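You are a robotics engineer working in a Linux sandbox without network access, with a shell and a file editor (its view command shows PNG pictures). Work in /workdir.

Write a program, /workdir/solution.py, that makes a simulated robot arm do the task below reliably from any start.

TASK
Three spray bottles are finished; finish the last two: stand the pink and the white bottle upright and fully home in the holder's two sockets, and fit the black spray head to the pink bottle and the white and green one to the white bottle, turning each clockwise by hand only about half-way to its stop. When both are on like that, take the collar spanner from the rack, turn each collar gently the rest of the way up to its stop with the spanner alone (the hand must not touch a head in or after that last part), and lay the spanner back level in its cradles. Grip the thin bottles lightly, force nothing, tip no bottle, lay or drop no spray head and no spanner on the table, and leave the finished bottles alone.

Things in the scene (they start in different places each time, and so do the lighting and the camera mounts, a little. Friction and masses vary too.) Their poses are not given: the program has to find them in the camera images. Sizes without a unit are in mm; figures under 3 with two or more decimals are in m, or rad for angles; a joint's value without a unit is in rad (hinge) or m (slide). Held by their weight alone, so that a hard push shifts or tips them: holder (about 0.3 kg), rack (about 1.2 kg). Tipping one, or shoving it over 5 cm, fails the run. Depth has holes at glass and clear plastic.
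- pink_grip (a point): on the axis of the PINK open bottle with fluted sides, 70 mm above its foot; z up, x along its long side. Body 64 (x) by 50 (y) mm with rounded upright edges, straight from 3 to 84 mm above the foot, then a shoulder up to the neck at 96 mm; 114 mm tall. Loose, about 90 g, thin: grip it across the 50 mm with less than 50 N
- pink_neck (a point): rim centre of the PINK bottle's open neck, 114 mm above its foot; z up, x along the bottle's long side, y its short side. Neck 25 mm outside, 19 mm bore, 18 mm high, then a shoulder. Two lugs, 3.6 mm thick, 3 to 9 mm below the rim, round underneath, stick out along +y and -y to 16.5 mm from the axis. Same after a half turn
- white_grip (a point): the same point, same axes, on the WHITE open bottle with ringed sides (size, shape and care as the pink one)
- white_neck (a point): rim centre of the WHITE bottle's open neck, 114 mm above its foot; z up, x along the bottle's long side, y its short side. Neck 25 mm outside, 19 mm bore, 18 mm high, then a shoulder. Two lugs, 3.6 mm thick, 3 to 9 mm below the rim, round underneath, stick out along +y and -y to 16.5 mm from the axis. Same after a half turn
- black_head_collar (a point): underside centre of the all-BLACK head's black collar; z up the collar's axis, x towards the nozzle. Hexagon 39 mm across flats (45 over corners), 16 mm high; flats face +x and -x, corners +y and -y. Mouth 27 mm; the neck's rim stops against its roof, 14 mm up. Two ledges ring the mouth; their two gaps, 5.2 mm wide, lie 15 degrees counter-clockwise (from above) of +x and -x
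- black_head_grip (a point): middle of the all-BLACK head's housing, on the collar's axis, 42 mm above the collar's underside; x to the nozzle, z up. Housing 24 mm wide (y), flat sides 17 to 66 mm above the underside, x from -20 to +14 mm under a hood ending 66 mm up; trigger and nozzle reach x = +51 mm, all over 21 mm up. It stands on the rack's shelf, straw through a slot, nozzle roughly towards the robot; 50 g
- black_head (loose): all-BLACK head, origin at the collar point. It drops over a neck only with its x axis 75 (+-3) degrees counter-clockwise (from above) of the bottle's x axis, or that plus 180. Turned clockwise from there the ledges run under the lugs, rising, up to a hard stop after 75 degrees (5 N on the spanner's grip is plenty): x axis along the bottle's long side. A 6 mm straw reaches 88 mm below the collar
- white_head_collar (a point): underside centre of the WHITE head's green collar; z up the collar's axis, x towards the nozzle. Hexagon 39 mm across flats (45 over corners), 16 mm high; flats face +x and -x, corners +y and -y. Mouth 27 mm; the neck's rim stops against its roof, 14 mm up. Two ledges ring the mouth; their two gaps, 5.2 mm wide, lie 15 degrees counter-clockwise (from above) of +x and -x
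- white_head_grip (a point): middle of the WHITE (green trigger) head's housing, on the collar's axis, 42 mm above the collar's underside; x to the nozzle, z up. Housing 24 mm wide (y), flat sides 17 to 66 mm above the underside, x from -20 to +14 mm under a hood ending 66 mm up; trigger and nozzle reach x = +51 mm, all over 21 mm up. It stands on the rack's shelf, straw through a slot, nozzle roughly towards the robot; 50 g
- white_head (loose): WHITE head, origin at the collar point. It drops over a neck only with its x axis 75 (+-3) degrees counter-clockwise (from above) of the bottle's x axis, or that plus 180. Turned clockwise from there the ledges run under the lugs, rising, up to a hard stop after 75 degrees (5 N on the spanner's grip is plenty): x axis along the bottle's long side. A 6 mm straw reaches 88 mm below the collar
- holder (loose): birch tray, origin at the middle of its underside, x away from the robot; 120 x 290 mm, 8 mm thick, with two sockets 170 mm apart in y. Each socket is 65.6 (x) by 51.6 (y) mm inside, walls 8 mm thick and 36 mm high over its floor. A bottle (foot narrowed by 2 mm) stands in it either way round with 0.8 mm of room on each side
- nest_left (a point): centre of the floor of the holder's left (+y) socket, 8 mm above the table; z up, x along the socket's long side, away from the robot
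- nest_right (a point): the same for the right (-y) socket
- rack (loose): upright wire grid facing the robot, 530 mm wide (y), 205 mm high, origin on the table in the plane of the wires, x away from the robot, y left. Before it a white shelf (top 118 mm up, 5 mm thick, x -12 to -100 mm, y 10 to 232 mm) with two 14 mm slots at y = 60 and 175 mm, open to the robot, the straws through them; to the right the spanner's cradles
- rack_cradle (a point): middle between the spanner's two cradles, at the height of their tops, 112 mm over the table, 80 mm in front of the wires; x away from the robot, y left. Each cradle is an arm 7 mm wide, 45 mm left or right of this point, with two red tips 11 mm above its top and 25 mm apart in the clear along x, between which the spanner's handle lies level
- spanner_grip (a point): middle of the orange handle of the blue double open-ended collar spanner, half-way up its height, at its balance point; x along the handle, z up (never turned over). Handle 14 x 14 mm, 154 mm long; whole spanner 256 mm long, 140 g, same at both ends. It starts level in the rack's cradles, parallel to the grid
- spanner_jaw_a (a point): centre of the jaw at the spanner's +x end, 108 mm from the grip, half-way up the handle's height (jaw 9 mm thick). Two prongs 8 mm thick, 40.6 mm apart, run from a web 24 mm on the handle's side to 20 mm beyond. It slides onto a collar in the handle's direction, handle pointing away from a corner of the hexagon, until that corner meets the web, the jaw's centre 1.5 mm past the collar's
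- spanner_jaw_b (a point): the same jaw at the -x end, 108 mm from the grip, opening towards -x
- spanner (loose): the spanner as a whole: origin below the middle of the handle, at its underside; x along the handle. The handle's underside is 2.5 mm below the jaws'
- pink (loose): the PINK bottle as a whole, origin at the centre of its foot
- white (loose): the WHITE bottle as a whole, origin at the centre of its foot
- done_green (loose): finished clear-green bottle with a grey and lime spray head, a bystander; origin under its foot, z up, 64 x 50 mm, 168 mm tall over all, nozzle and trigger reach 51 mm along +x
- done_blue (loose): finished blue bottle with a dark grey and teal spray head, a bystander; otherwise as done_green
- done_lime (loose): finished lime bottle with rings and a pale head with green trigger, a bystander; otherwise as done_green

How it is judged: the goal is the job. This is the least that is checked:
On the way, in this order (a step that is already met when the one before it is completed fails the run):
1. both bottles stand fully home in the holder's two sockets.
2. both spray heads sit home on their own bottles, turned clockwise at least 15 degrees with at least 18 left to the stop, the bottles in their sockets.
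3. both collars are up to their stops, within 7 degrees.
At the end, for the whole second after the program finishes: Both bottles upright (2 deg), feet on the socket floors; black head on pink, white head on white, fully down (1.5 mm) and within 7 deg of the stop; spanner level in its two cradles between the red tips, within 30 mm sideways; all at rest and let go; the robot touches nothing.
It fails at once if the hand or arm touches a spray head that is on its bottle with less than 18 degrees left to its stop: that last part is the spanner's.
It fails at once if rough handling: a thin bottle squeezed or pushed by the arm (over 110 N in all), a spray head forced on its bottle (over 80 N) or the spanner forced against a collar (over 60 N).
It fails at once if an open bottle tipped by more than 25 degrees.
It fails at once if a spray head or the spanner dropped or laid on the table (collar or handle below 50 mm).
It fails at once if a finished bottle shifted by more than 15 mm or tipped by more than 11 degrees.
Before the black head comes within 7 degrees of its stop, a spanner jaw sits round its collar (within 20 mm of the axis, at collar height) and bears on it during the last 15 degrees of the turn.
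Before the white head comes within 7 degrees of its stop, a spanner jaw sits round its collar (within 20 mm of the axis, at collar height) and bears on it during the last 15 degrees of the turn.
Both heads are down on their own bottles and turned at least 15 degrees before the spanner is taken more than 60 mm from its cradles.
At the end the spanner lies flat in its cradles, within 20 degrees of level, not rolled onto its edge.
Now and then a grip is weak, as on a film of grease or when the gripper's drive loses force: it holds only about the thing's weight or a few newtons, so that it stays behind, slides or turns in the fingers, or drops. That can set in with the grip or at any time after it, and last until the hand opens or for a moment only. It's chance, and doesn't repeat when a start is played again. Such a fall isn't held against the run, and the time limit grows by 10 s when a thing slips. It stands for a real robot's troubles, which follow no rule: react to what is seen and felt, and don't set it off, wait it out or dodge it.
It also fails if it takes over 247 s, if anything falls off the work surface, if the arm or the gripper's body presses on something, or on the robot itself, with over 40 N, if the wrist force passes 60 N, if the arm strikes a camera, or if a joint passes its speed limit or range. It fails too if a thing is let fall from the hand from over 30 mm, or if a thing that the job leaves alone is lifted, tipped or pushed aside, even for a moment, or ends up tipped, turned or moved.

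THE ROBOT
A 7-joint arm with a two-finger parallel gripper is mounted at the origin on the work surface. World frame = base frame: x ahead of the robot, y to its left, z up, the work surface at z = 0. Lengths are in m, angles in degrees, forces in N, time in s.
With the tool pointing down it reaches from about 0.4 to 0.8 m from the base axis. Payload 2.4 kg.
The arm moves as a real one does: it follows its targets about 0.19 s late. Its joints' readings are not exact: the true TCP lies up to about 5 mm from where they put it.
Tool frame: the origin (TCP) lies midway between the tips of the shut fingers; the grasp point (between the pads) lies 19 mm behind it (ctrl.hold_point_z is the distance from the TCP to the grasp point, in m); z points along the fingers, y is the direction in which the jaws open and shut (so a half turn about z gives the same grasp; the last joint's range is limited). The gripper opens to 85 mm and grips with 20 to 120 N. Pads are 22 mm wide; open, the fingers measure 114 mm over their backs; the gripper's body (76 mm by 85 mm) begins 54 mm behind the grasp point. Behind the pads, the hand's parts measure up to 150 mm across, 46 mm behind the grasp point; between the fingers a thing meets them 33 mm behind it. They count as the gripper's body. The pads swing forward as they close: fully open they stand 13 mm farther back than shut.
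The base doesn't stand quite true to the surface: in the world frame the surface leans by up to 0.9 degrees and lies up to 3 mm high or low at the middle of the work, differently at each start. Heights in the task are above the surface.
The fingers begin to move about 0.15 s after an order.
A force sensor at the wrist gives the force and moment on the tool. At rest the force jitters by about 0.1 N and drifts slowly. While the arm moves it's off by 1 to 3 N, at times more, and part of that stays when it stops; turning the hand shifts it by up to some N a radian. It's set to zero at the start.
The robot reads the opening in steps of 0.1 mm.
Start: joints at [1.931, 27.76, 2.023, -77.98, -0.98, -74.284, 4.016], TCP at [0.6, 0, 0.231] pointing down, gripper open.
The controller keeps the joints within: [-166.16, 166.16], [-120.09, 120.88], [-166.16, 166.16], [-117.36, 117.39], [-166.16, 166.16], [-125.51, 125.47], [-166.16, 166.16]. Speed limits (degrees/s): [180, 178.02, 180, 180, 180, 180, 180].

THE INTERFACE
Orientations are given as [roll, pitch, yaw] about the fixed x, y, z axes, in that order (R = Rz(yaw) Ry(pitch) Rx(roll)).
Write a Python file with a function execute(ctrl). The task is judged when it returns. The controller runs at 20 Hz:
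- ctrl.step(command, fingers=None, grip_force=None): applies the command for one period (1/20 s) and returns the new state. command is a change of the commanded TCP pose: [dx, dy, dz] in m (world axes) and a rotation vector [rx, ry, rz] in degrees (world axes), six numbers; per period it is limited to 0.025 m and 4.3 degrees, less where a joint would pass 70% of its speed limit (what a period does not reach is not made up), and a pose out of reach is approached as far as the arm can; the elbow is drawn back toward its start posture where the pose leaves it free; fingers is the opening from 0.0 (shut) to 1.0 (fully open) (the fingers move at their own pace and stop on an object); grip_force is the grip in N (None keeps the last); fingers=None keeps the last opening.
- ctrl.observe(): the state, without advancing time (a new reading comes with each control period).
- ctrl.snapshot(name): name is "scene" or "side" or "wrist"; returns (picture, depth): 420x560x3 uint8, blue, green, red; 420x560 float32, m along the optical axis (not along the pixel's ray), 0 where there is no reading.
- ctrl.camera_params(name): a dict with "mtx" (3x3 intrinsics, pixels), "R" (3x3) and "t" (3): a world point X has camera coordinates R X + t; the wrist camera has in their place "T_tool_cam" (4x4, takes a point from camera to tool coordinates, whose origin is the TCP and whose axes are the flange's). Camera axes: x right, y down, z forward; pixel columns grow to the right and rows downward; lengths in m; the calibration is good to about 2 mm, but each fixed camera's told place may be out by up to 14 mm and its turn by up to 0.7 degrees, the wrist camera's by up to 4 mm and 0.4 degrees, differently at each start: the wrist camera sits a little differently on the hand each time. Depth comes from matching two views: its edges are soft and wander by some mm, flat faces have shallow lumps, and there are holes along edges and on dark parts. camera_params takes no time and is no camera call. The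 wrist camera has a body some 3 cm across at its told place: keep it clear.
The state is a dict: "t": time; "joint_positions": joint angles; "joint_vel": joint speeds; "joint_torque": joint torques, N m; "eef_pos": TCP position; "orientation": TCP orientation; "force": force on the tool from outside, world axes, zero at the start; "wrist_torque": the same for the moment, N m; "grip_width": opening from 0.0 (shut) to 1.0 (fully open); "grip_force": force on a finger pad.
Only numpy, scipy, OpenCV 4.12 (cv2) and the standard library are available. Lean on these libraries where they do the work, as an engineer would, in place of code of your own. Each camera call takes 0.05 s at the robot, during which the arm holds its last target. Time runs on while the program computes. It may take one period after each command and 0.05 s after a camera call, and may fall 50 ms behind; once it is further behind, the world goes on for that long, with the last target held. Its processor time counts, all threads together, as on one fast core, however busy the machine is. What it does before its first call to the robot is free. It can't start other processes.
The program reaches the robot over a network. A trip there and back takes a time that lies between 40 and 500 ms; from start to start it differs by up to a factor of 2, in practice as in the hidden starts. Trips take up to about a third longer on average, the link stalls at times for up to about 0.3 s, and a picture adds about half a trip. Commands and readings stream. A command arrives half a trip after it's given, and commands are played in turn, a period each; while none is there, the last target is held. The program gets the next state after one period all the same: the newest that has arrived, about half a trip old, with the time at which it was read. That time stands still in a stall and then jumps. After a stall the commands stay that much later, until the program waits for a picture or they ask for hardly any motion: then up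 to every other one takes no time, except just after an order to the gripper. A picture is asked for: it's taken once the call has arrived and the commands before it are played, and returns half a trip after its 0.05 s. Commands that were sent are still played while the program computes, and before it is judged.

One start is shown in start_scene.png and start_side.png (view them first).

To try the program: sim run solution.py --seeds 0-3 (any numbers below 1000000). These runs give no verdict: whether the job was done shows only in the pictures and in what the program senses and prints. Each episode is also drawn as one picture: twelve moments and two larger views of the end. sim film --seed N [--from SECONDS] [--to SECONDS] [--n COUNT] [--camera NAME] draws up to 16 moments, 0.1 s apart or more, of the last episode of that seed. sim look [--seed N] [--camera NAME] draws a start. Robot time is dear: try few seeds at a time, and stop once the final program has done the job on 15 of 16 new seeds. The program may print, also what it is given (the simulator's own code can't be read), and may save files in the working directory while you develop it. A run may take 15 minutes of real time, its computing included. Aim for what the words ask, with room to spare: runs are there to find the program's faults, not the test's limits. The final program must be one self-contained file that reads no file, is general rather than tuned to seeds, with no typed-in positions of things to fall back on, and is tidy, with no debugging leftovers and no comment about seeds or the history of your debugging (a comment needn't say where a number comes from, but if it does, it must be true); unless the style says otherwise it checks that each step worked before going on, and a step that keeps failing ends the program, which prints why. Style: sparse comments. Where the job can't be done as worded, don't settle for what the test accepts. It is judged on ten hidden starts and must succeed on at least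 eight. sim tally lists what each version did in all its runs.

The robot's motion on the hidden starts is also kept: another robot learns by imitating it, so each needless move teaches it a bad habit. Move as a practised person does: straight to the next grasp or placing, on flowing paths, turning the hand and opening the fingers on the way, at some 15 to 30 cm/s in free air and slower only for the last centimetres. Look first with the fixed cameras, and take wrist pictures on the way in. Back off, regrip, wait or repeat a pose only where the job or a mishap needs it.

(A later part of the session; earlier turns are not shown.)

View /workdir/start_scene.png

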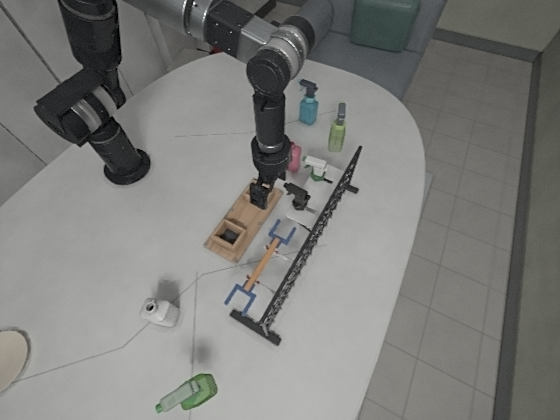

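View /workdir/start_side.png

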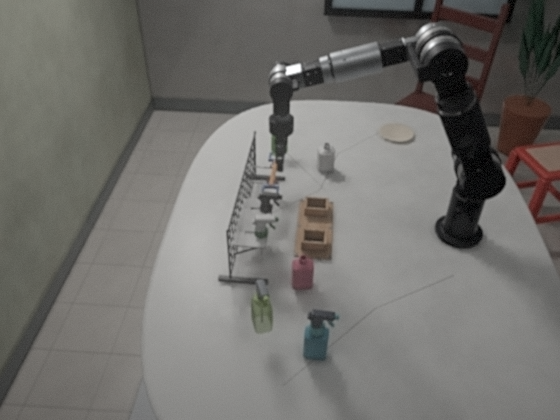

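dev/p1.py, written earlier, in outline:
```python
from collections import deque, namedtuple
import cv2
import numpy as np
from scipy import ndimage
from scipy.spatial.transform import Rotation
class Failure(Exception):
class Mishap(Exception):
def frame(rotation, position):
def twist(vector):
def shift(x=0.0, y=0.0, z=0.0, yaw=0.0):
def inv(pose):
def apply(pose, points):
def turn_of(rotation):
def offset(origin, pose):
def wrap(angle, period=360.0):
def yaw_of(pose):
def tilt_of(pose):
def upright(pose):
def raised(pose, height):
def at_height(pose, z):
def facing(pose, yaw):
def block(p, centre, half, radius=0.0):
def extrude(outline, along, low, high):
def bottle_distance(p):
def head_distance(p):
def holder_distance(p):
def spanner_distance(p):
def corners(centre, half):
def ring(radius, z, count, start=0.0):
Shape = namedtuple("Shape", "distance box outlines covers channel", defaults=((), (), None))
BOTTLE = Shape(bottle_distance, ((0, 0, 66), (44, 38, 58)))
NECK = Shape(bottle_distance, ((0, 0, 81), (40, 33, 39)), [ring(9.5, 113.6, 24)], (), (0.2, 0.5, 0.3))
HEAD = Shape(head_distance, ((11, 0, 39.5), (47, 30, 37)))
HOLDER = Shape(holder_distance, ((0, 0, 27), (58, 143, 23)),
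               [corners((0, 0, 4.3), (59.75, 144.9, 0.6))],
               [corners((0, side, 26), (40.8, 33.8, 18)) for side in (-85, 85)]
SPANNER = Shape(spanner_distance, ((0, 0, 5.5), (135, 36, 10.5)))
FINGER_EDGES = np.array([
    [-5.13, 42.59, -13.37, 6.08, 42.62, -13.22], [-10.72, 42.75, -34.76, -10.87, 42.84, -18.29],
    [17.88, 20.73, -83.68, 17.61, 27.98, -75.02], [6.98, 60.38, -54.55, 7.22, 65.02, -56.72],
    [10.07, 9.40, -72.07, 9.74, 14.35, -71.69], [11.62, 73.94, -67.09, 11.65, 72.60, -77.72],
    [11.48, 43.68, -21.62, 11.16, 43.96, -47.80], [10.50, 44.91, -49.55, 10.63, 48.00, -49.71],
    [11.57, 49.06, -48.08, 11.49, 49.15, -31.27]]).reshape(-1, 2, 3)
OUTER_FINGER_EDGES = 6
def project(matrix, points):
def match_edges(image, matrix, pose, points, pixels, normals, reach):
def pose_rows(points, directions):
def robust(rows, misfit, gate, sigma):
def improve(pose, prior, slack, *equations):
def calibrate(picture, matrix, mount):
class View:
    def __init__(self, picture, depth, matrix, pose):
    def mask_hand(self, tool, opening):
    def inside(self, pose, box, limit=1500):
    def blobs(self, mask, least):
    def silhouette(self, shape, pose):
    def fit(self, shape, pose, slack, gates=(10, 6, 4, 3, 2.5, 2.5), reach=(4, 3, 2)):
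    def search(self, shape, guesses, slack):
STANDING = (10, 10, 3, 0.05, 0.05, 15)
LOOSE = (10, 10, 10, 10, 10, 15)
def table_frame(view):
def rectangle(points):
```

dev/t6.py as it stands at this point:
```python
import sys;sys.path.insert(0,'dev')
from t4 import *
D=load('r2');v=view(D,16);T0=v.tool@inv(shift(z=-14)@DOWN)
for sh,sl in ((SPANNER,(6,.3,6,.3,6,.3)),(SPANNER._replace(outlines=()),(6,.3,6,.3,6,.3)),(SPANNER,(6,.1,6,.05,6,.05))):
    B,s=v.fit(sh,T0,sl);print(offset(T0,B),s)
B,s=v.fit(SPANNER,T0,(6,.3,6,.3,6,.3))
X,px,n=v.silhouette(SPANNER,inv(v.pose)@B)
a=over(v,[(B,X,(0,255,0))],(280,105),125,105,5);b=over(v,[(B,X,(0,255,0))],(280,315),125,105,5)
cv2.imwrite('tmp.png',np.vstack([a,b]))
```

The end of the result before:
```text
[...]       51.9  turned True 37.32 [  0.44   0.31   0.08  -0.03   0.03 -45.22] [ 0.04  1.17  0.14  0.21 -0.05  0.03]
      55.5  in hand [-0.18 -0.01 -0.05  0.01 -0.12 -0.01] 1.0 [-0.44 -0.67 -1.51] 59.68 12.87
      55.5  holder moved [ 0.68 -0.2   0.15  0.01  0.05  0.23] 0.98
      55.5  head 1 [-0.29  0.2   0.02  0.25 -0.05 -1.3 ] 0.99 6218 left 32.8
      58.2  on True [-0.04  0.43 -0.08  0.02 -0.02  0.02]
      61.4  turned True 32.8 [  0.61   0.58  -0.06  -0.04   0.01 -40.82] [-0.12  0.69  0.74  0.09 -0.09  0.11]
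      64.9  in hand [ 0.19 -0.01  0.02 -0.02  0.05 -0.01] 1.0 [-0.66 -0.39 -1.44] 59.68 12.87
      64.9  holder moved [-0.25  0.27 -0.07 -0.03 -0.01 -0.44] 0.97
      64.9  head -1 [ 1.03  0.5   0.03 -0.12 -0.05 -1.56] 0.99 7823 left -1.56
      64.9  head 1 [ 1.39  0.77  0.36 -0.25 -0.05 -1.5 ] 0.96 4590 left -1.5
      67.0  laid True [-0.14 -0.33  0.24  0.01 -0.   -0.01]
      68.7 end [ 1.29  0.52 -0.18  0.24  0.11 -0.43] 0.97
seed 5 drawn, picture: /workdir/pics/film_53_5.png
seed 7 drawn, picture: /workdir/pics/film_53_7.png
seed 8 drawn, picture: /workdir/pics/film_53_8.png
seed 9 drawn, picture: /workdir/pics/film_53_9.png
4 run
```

```bash
cd /workdir && python3 dev/v.py 8 62 78; cat dev/v.py
```

View /workdir/tmp.png

View /workdir/tmp2.png

```text
import sys;sys.path.insert(0,'dev')
from u import load,plot,cv2,np,Rot
from p1 import *
np.set_printoptions(precision=2,suppress=True,linewidth=200)
def tool(s): return frame(Rot.from_euler('xyz',s['orientation'],degrees=True).as_matrix(),s['eef_pos']*1e3)
def view(D,k):
    im,d,p,s=D['shots'][k][1];T=inv(D['level'])@tool(s);v=View(im,d,p['mtx'],T@D['mount']);v.mask_hand(T,85.4*s['grip_width']);v.tool=T;return v
def sheet(D,ks=None,fn='tmp2.png',n=4):
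    ims=[]
    for k,(nm,e) in enumerate(D['shots']):
        if (ks is None and k>2) or (ks and k in ks):
            im=e[0].copy();cv2.putText(im,'%d t=%.1f'%(k,e[3]['t']),(5,20),0,.7,(0,0,255),2);ims.append(im)
    while len(ims)%n: ims.append(ims[0]*0)
    cv2.imwrite(fn,np.vstack([np.hstack(ims[i:i+n]) for i in range(0,len(ims),n)]))
def curves(D,a,b):
    L=[l for l in D['log'] if a<=l[2]['t']<=b];t=[l[2]['t'] for l in L];g=lambda k:np.array([l[2][k] for l in L])
    M=np.array([inv(D['level'])@tool(l[2]) for l in L]);G=np.array([l[0] for l in L]);S=np.array([l[1] for l in L])
    mk=[(e[3]['t'],str(k)) for k,(n,e) in enumerate(D['shots'])]
    plot(t,[('z',np.c_[M[:,2,3],G[:,2,3]]),('yaw',[[yaw_of(m),yaw_of(x)] for m,x in zip(M,G)]),('err',np.clip(M[:,:3,3]-G[:,:3,3],-2.5,2.5)),('trim',S[:,:3,3]-G[:,:3,3]),('F',g('force')),('M',g('wrist_torque')),('w,grip',np.c_[g('grip_width')*85.4,g('grip_force')])],marks=mk,H=220)
if __name__=='__main__':
    D=load('r'+sys.argv[1]);sheet(D);curves(D,*(map(float,sys.argv[2:4]) if len(sys.argv)>2 else (0,999)))
```

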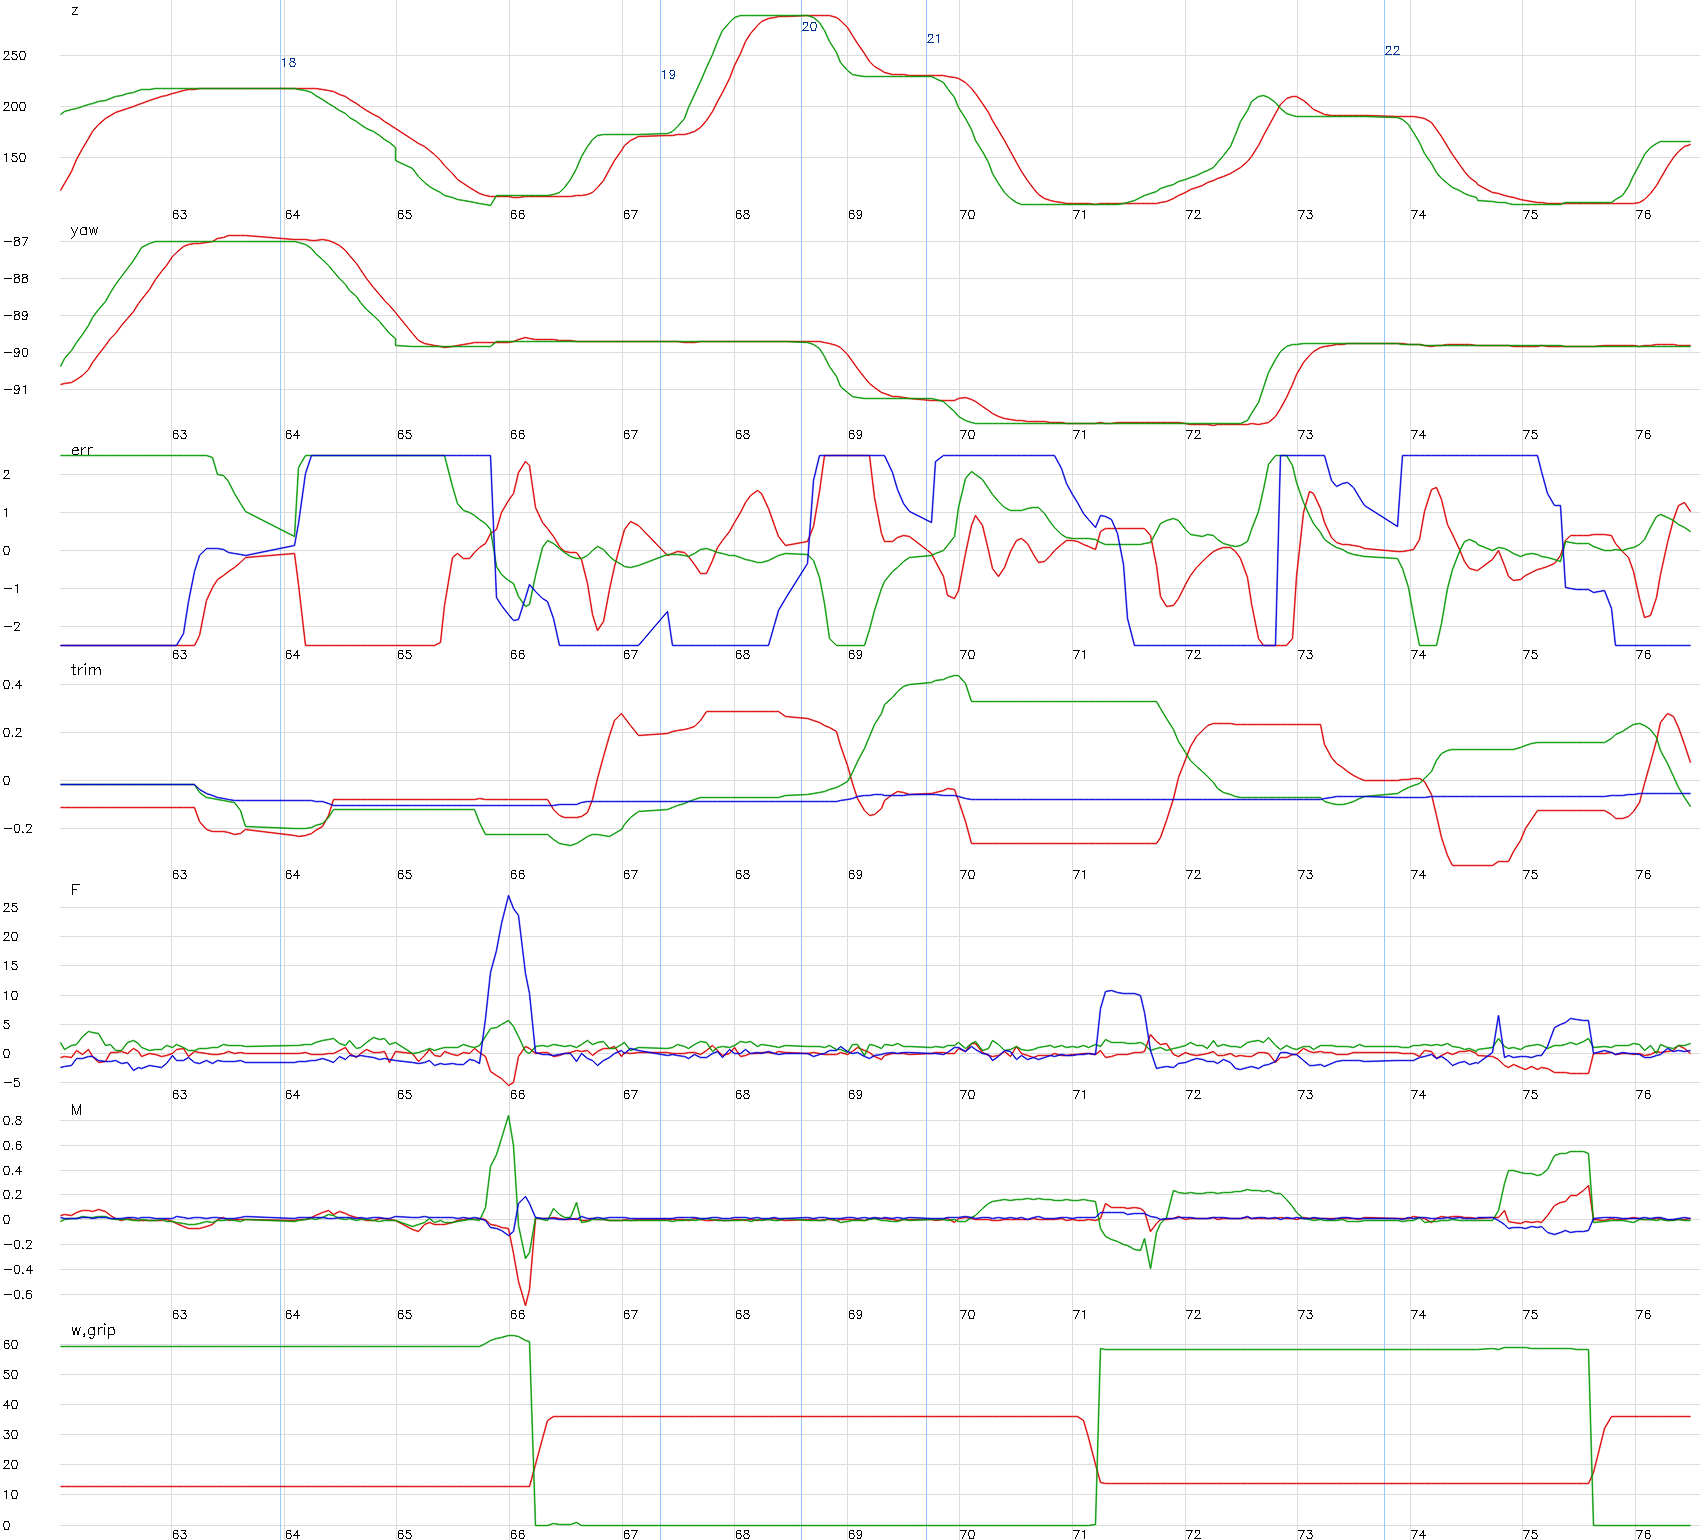

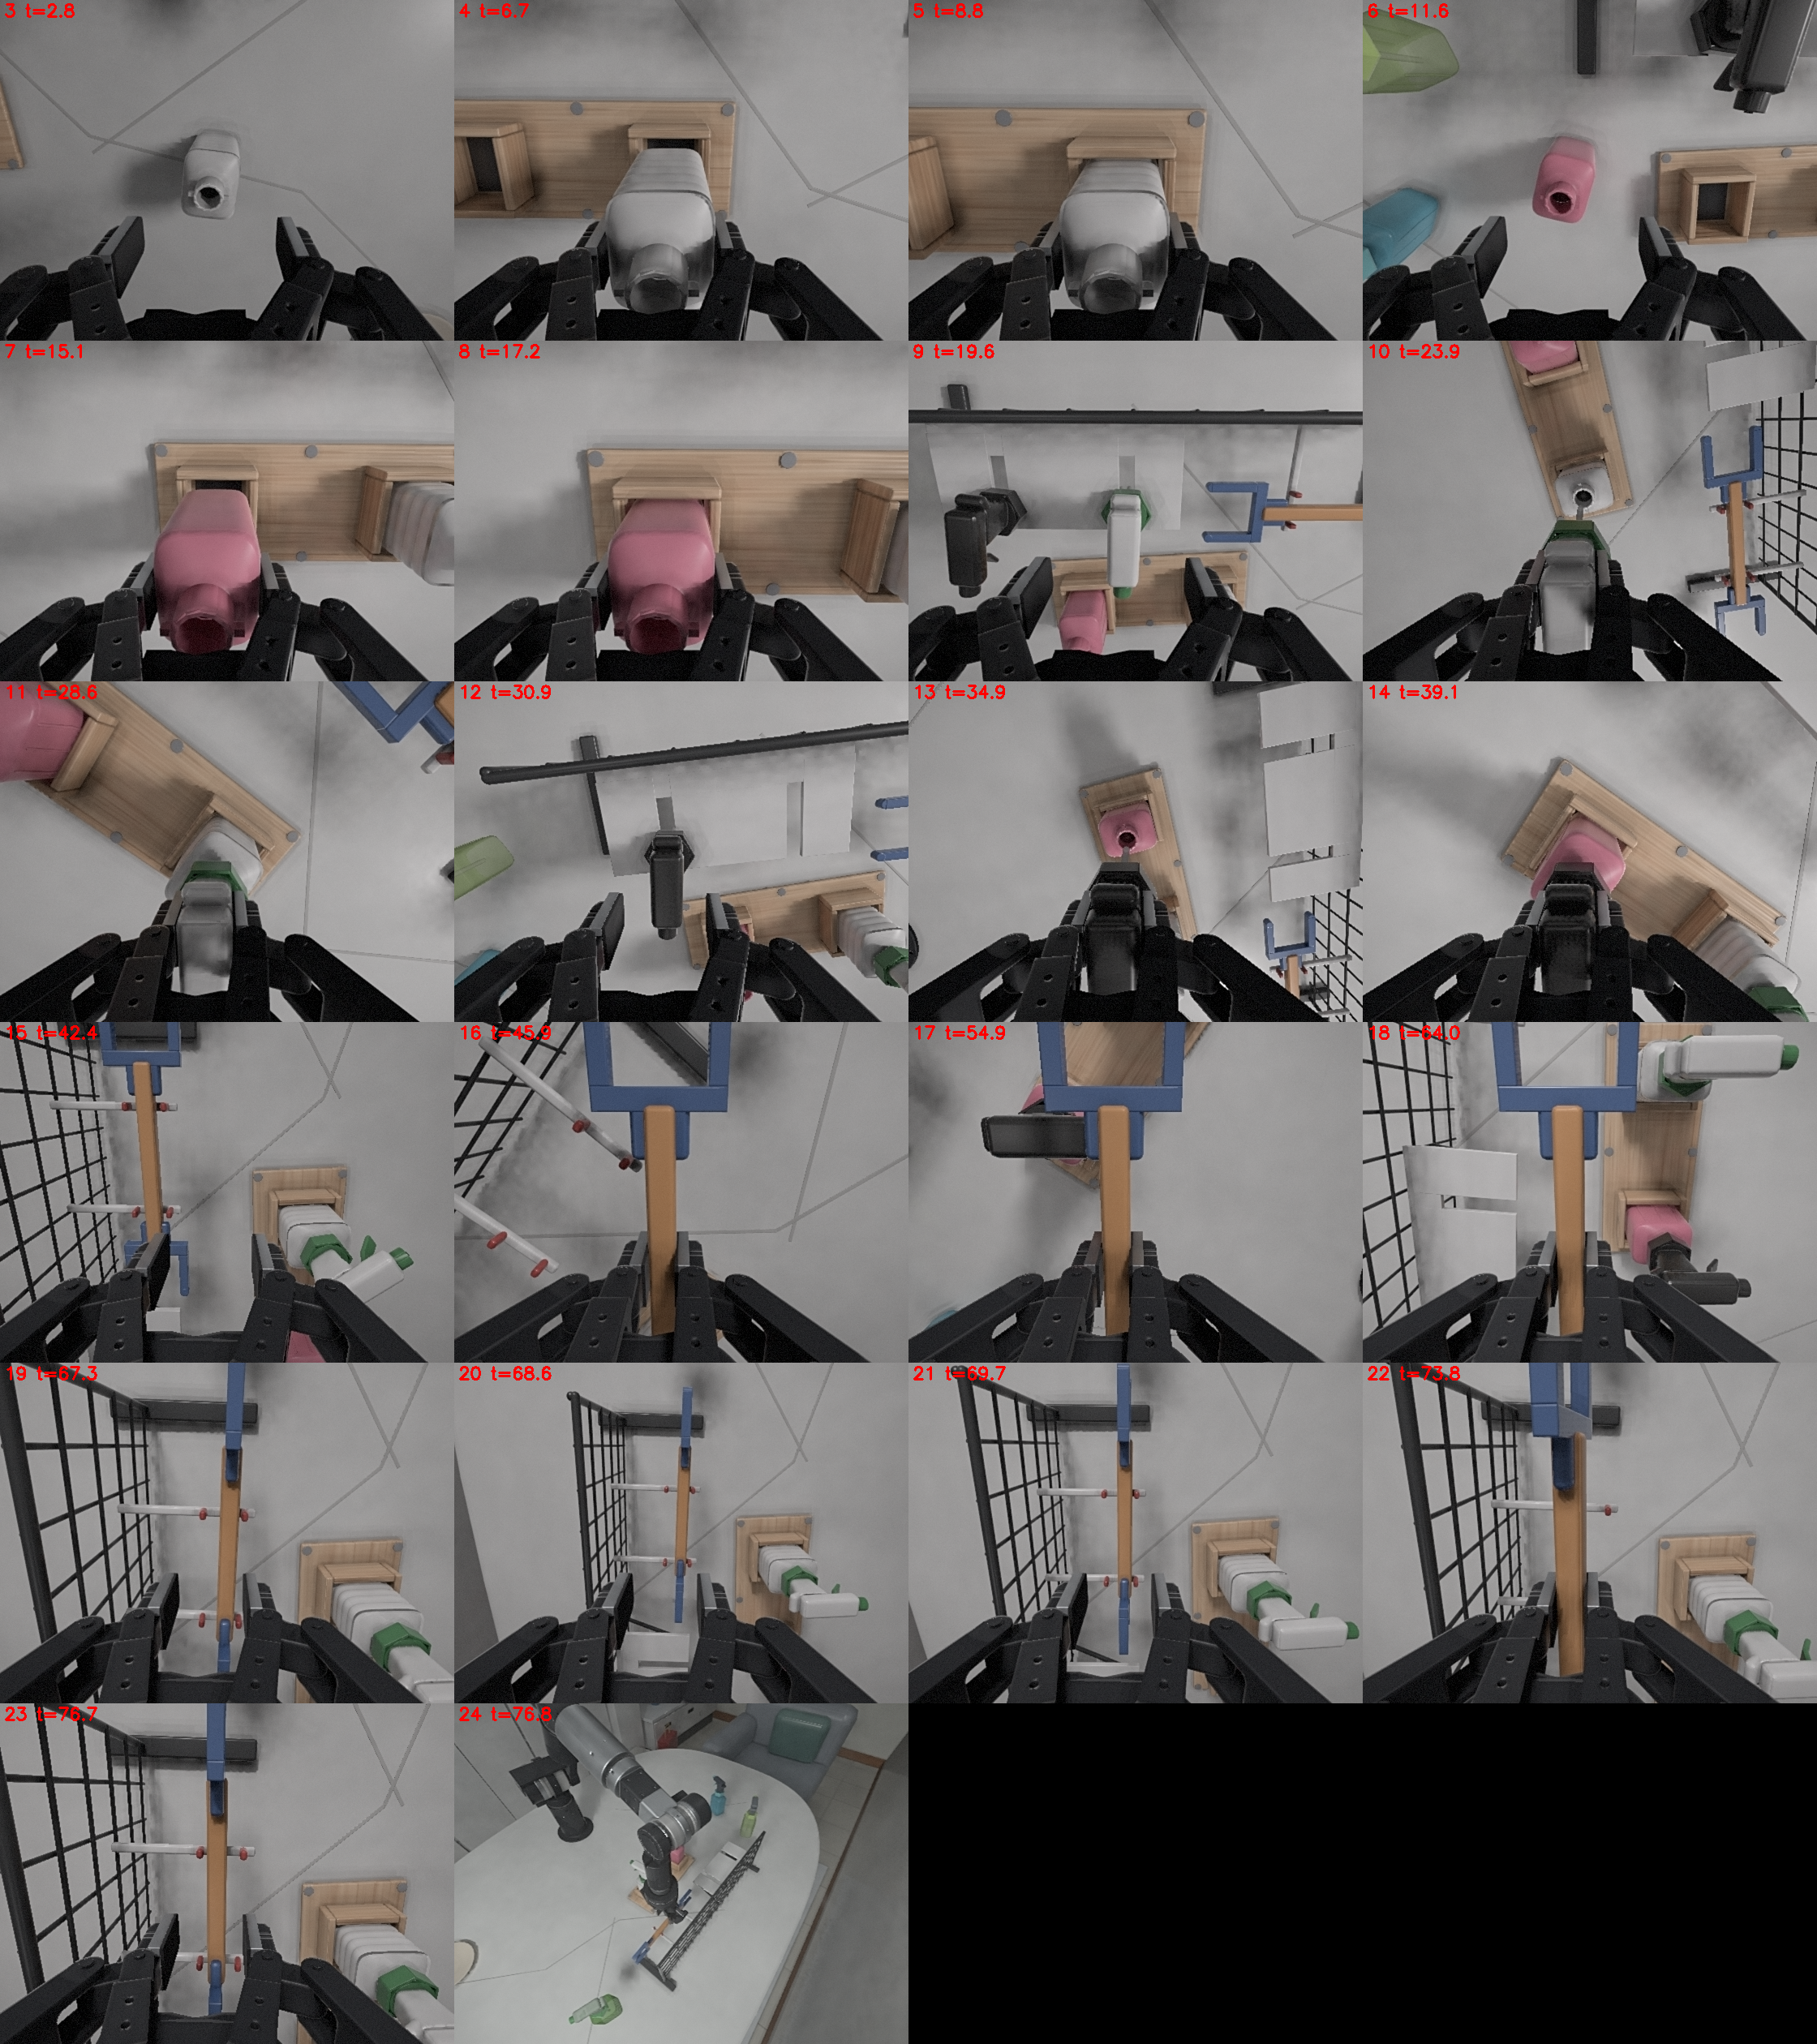

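```bash
cd /workdir && cat dev/u.py | head -40; ls data; cat > dev/t6.py <<'E'
import sys;sys.path.insert(0,'dev')
from v import *
from p1 import *
for s in sys.argv[1:]:
    D=load('r'+s)
    im,d,p,st=D['shots'][0][1]
    v0=view(D,0); h=find_holder(v0); cr=upright(facing(find_spanner(v0,h),-90))
    print('seed',s,cr[:3,3],yaw_of(cr))
    for k,(nm,e) in enumerate(D['shots']):
        if nm!='wrist': continue
        v=view(D,k); b,g,r=cv2.split(v.picture.astype(np.float32))
        m=((r>1.6*g)&(r>1.6*b)&(r>50)&(np.abs(g-b)<0.12*r)).astype(np.uint8)
        n,lab,stt,cen=cv2.connectedComponentsWithStats(m)
        out=[]
        for l in range(1,n):
            if not 8<stt[l,4]<900: continue
            ray=v.pose[:3,:3]@np.r_[(cen[l]-v.matrix[:2,2])/v.matrix[0,0],1]; o=v.pose[:3,3]
            P=o+ray*(cr[2,3]+0.5-o[2])/ray[2]; q=apply(inv(cr),P)
            if abs(abs(q[0])-45)<15 and abs(q[1])<30:
                pts=v.points[(lab==l)&(v.depth>0)]
                out.append('(%.1f %.1f n%d z%.1f)'%(q[0],q[1],stt[l,4],np.median(pts[:,2]) if len(pts) else 0))
        if out: print('  ',k,' '.join(out))
E
python3 dev/t6.py 4 5 6 7 8 9
```

```text
import pickle,cv2,numpy as np
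from scipy.spatial.transform import Rotation as Rot
def pose(p,s):
    if 'R' in p:
        R=p['R'].T; return R,-R@p['t']
    Rt=Rot.from_euler('xyz',s['orientation'],degrees=True).as_matrix()
    T=p['T_tool_cam']; return Rt@T[:3,:3], Rt@T[:3,3]+s['eef_pos']
def camcloud(d,K):
    v,u=np.mgrid[:420,:560]
    return np.dstack([(u-K[0,2])/K[0,0]*d,(v-K[1,2])/K[1,1]*d,d])
def cloud(e):
    im,d,p,s=e; R,t=pose(p,s)
    return camcloud(d,p['mtx'])@R.T+t
def cm(z,lo,hi,ok=None):
    c=cv2.applyColorMap(np.clip((z-lo)/(hi-lo)*255,0,255).astype(np.uint8),cv2.COLORMAP_TURBO)
    if ok is not None: c[~ok]=0
    return c
def load(n):
    f=open(f'/workdir/data/{n}.pkl','rb')
    if n[0]!='r': return pickle.load(f)
    D=dict(log=[],shots=[])
    while True:
        try: e,l,D['level'],D['mount']=pickle.load(f)
        except EOFError: return D
        D['log']+=l;D['shots'].append(e)
def plot(t,panels,fn='/workdir/tmp.png',W=1700,H=230,marks=()):
    cols=[(0,0,220),(0,150,0),(220,0,0),(0,0,0),(200,0,200),(0,150,200),(150,150,0)]
    out=[];t=np.asarray(t)
    for name,Y in panels:
        Y=np.asarray(Y,float).reshape(len(t),-1);im=np.full((H,W,3),255,np.uint8)
        lo,hi=np.nanmin(Y),np.nanmax(Y);hi+=1e-9
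        X=lambda a:(60+(a-t[0])/(t[-1]-t[0])*(W-70)); V=lambda a:H-15-(a-lo)/(hi-lo)*(H-30)
        def ticks(a,b,n):
            s=10**np.floor(np.log10((b-a)/n)); s*=[m for m in (1,2,5,10) if (b-a)/(s*m)<=n*1.3][0]
            return np.arange(np.ceil(a/s)*s,b,s)
        for v in ticks(lo,hi,6): cv2.line(im,(60,int(V(v))),(W,int(V(v))),(220,220,220));cv2.putText(im,'%.4g'%round(v,6),(2,int(V(v))+4),0,.4,(0,0,0))
        for v in ticks(t[0],t[-1],20): cv2.line(im,(int(X(v)),0),(int(X(v)),H),(220,220,220));cv2.putText(im,'%.4g'%v,(int(X(v)),H-2),0,.4,(0,0,0))
        for k,(tm,lab) in enumerate(marks):
            if t[0]<=tm<=t[-1]:
                cv2.line(im,(int(X(tm)),0),(int(X(tm)),H),(255,200,150))
S.npy
c2.pkl
c3.pkl
r2.pkl
r3.pkl
r4.pkl
r5.pkl
r6.pkl
r7.pkl
r8.pkl
r9.pkl
s0.pkl
s1.pkl
s10.pkl
s11.pkl
s12.pkl
s13.pkl
s14.pkl
s15.pkl
s16.pkl
s17.pkl
s18.pkl
s19.pkl
s2.pkl
s20.pkl
s21.pkl
s22.pkl
s23.pkl
s24.pkl
s25.pkl
s26.pkl
s27.pkl
s28.pkl
s29.pkl
s3.pkl
s30.pkl
s31.pkl
s32.pkl
s33.pkl
s34.pkl
s35.pkl
s4.pkl
s5.pkl
s6.pkl
s7.pkl
s8.pkl
s9.pkl
seed 4 [ 645.31 -137.3   119.12] -91.08056837937572
   10 (-43.8 -15.7 n124 z119.8)
   12 (-43.9 12.0 n9 z119.4)
   15 (-42.4 12.1 n15 z121.3) (47.0 11.6 n15 z120.2)
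   16 (-41.1 -16.0 n142 z123.0)
   17 (48.4 12.9 n64 z122.5) (47.9 -16.7 n51 z123.3) (-41.3 13.1 n48 z120.8) (-42.4 -16.0 n31 z121.5)
   18 (48.7 12.2 n189 z121.4) (48.2 -17.7 n144 z121.8) (-40.4 12.7 n198 z119.2)
   20 (-41.6 13.6 n51 z122.0)
   21 (47.8 12.5 n62 z122.6) (47.6 -17.5 n54 z123.3) (-41.1 13.1 n75 z121.3) (-41.2 -16.7 n67 z121.2)
seed 5 [ 633.8  -139.88  118.85] -93.1544946958314
   0 (-46.9 15.8 n22 z121.4) (42.7 17.1 n33 z120.6) (-46.2 -14.2 n25 z121.7) (41.7 -12.5 n55 z118.4)
   3 (44.5 -13.2 n145 z122.5)
   9 (-46.6 16.2 n27 z121.0) (-47.3 -13.3 n45 z120.8)
   10 (-48.3 13.4 n38 z118.2) (-47.1 -15.2 n23 z121.6) (39.9 14.6 n29 z118.7) (42.4 -13.2 n30 z118.8)
   11 (-46.7 13.7 n191 z120.9) (-45.9 -14.8 n205 z122.1)
   14 (-51.2 -16.6 n18 z114.4)
   16 (44.2 16.0 n83 z121.4) (44.4 -13.0 n58 z122.3) (-45.3 14.9 n57 z120.1) (-45.3 -14.5 n45 z121.8)
   17 (43.7 16.9 n95 z123.3) (44.1 -13.4 n99 z122.9)
   18 (43.8 16.3 n121 z122.5) (44.2 -13.6 n113 z122.6)
   19 (43.8 16.1 n25 z119.1) (43.9 -12.4 n15 z122.6) (-45.6 -13.5 n10 z120.4)
   20 (43.6 15.7 n84 z121.6) (43.9 -13.2 n55 z122.5) (-45.7 14.5 n60 z121.0) (-45.5 -14.9 n50 z121.4)
   21 (43.6 16.3 n160 z122.2) (43.1 -13.7 n99 z122.9) (-44.9 14.8 n182 z119.8)
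   23 (-45.8 15.6 n78 z122.2) (-45.4 -15.8 n11 z124.6)
   24 (44.1 -13.2 n75 z122.9) (43.7 16.6 n82 z121.9) (-44.7 -14.5 n77 z119.9) (-45.8 15.0 n64 z121.2)
seed 6 [ 646.45 -130.26  118.72] -90.59437678175516
   0 (-49.1 18.2 n29 z121.3) (39.6 18.2 n51 z119.5) (-49.0 -11.3 n32 z121.4) (39.5 -11.0 n44 z120.6)
   3 (41.7 -11.9 n196 z121.5)
   9 (-49.4 19.1 n25 z120.4) (-48.6 -10.6 n19 z120.7)
   10 (-50.1 17.4 n37 z120.5) (-50.0 -11.1 n40 z121.3) (38.7 16.8 n42 z118.9) (39.3 -11.2 n26 z119.7)
   13 (-51.0 17.3 n20 z119.0) (-50.3 -12.0 n13 z120.1) (36.0 16.6 n34 z113.6)
   15 (41.3 17.6 n65 z121.4) (41.0 -11.5 n60 z121.5) (-47.8 17.3 n55 z119.4) (-48.7 -12.1 n36 z121.8)
   16 (42.3 17.5 n218 z120.4) (42.4 -12.1 n195 z119.6) (-38.8 15.3 n34 z113.9)
   18 (-48.9 18.6 n51 z121.9)
   19 (41.0 18.1 n78 z122.1) (41.0 -11.7 n87 z122.2) (-47.6 17.7 n93 z119.6) (-48.1 -11.8 n76 z120.9)
seed 7 [ 650.2  -114.03  119.2 ] -86.76907413595978
   0 (47.3 11.1 n54 z120.6) (-43.1 13.4 n30 z121.8) (46.2 -18.1 n38 z121.9) (-43.8 -16.5 n31 z122.1)
   11 (-43.1 13.5 n32 z121.4) (-44.3 -15.6 n35 z121.4)
   12 (-47.2 -17.9 n17 z116.7)
   15 (-43.3 13.8 n18 z121.0) (-44.3 -16.4 n24 z120.7) (47.1 12.4 n10 z120.7) (45.0 -18.3 n15 z120.2)
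   16 (-42.6 -15.7 n192 z122.5)
   17 (46.7 12.6 n48 z122.4) (46.2 -17.6 n55 z122.8) (-42.6 13.2 n59 z119.5) (-43.8 -16.1 n41 z121.6)
   18 (47.6 11.5 n229 z120.9) (46.8 -18.3 n184 z121.9) (-41.3 12.9 n220 z119.9)
   20 (-43.0 14.1 n51 z122.6)
   21 (46.5 11.7 n78 z123.2) (45.9 -18.5 n83 z122.8) (-42.3 13.1 n87 z120.6) (-43.0 -16.6 n86 z119.6)
seed 8 [ 646.99 -141.72  119.13] -89.7747404541782
   0 (-45.0 17.5 n33 z121.7) (44.6 16.6 n50 z120.9) (-45.5 -12.4 n36 z121.7) (44.8 -12.8 n47 z120.8)
   9 (-44.7 17.8 n33 z121.2) (-44.6 -12.3 n28 z121.3)
   10 (-45.8 18.4 n31 z121.3) (-46.0 -10.8 n26 z121.9) (43.1 16.9 n33 z120.5) (44.1 -12.3 n19 z121.4)
   11 (-47.6 -13.8 n154 z120.9)
   13 (-45.6 17.8 n10 z117.8) (-48.5 -13.1 n13 z118.7)
   15 (44.5 16.4 n65 z121.7) (44.4 -13.0 n64 z122.7) (-45.1 16.8 n50 z120.2) (-45.5 -12.5 n54 z121.6)
   16 (44.0 16.8 n142 z123.0) (44.3 -13.6 n61 z123.4) (-44.2 16.7 n215 z119.4) (-44.4 -13.2 n180 z120.2)
   19 (-59.8 11.3 n78 z120.3)
   23 (-59.4 11.7 n80 z120.7)
seed 9 [ 652.74 -113.29  118.6 ] -86.60437802386322
   0 (46.0 17.1 n22 z122.1) (45.9 -13.0 n12 z121.7)
   3 (46.3 -13.8 n152 z121.0)
   10 (-45.0 16.3 n32 z120.8)
   13 (-46.9 16.1 n10 z117.7) (40.4 14.7 n15 z112.4)
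   15 (46.7 15.5 n25 z122.0) (46.2 -14.3 n19 z122.2) (-43.1 16.2 n30 z120.5) (-43.7 -13.3 n14 z121.8)
   16 (47.7 15.5 n183 z120.0) (46.6 -14.1 n113 z120.6) (-40.6 16.2 n197 z117.8)
   18 (-43.7 16.8 n12 z121.2)
   19 (46.1 16.1 n25 z122.7) (45.8 -14.1 n24 z122.8) (-42.9 16.8 n50 z120.8) (-43.2 -12.7 n58 z121.1)
```

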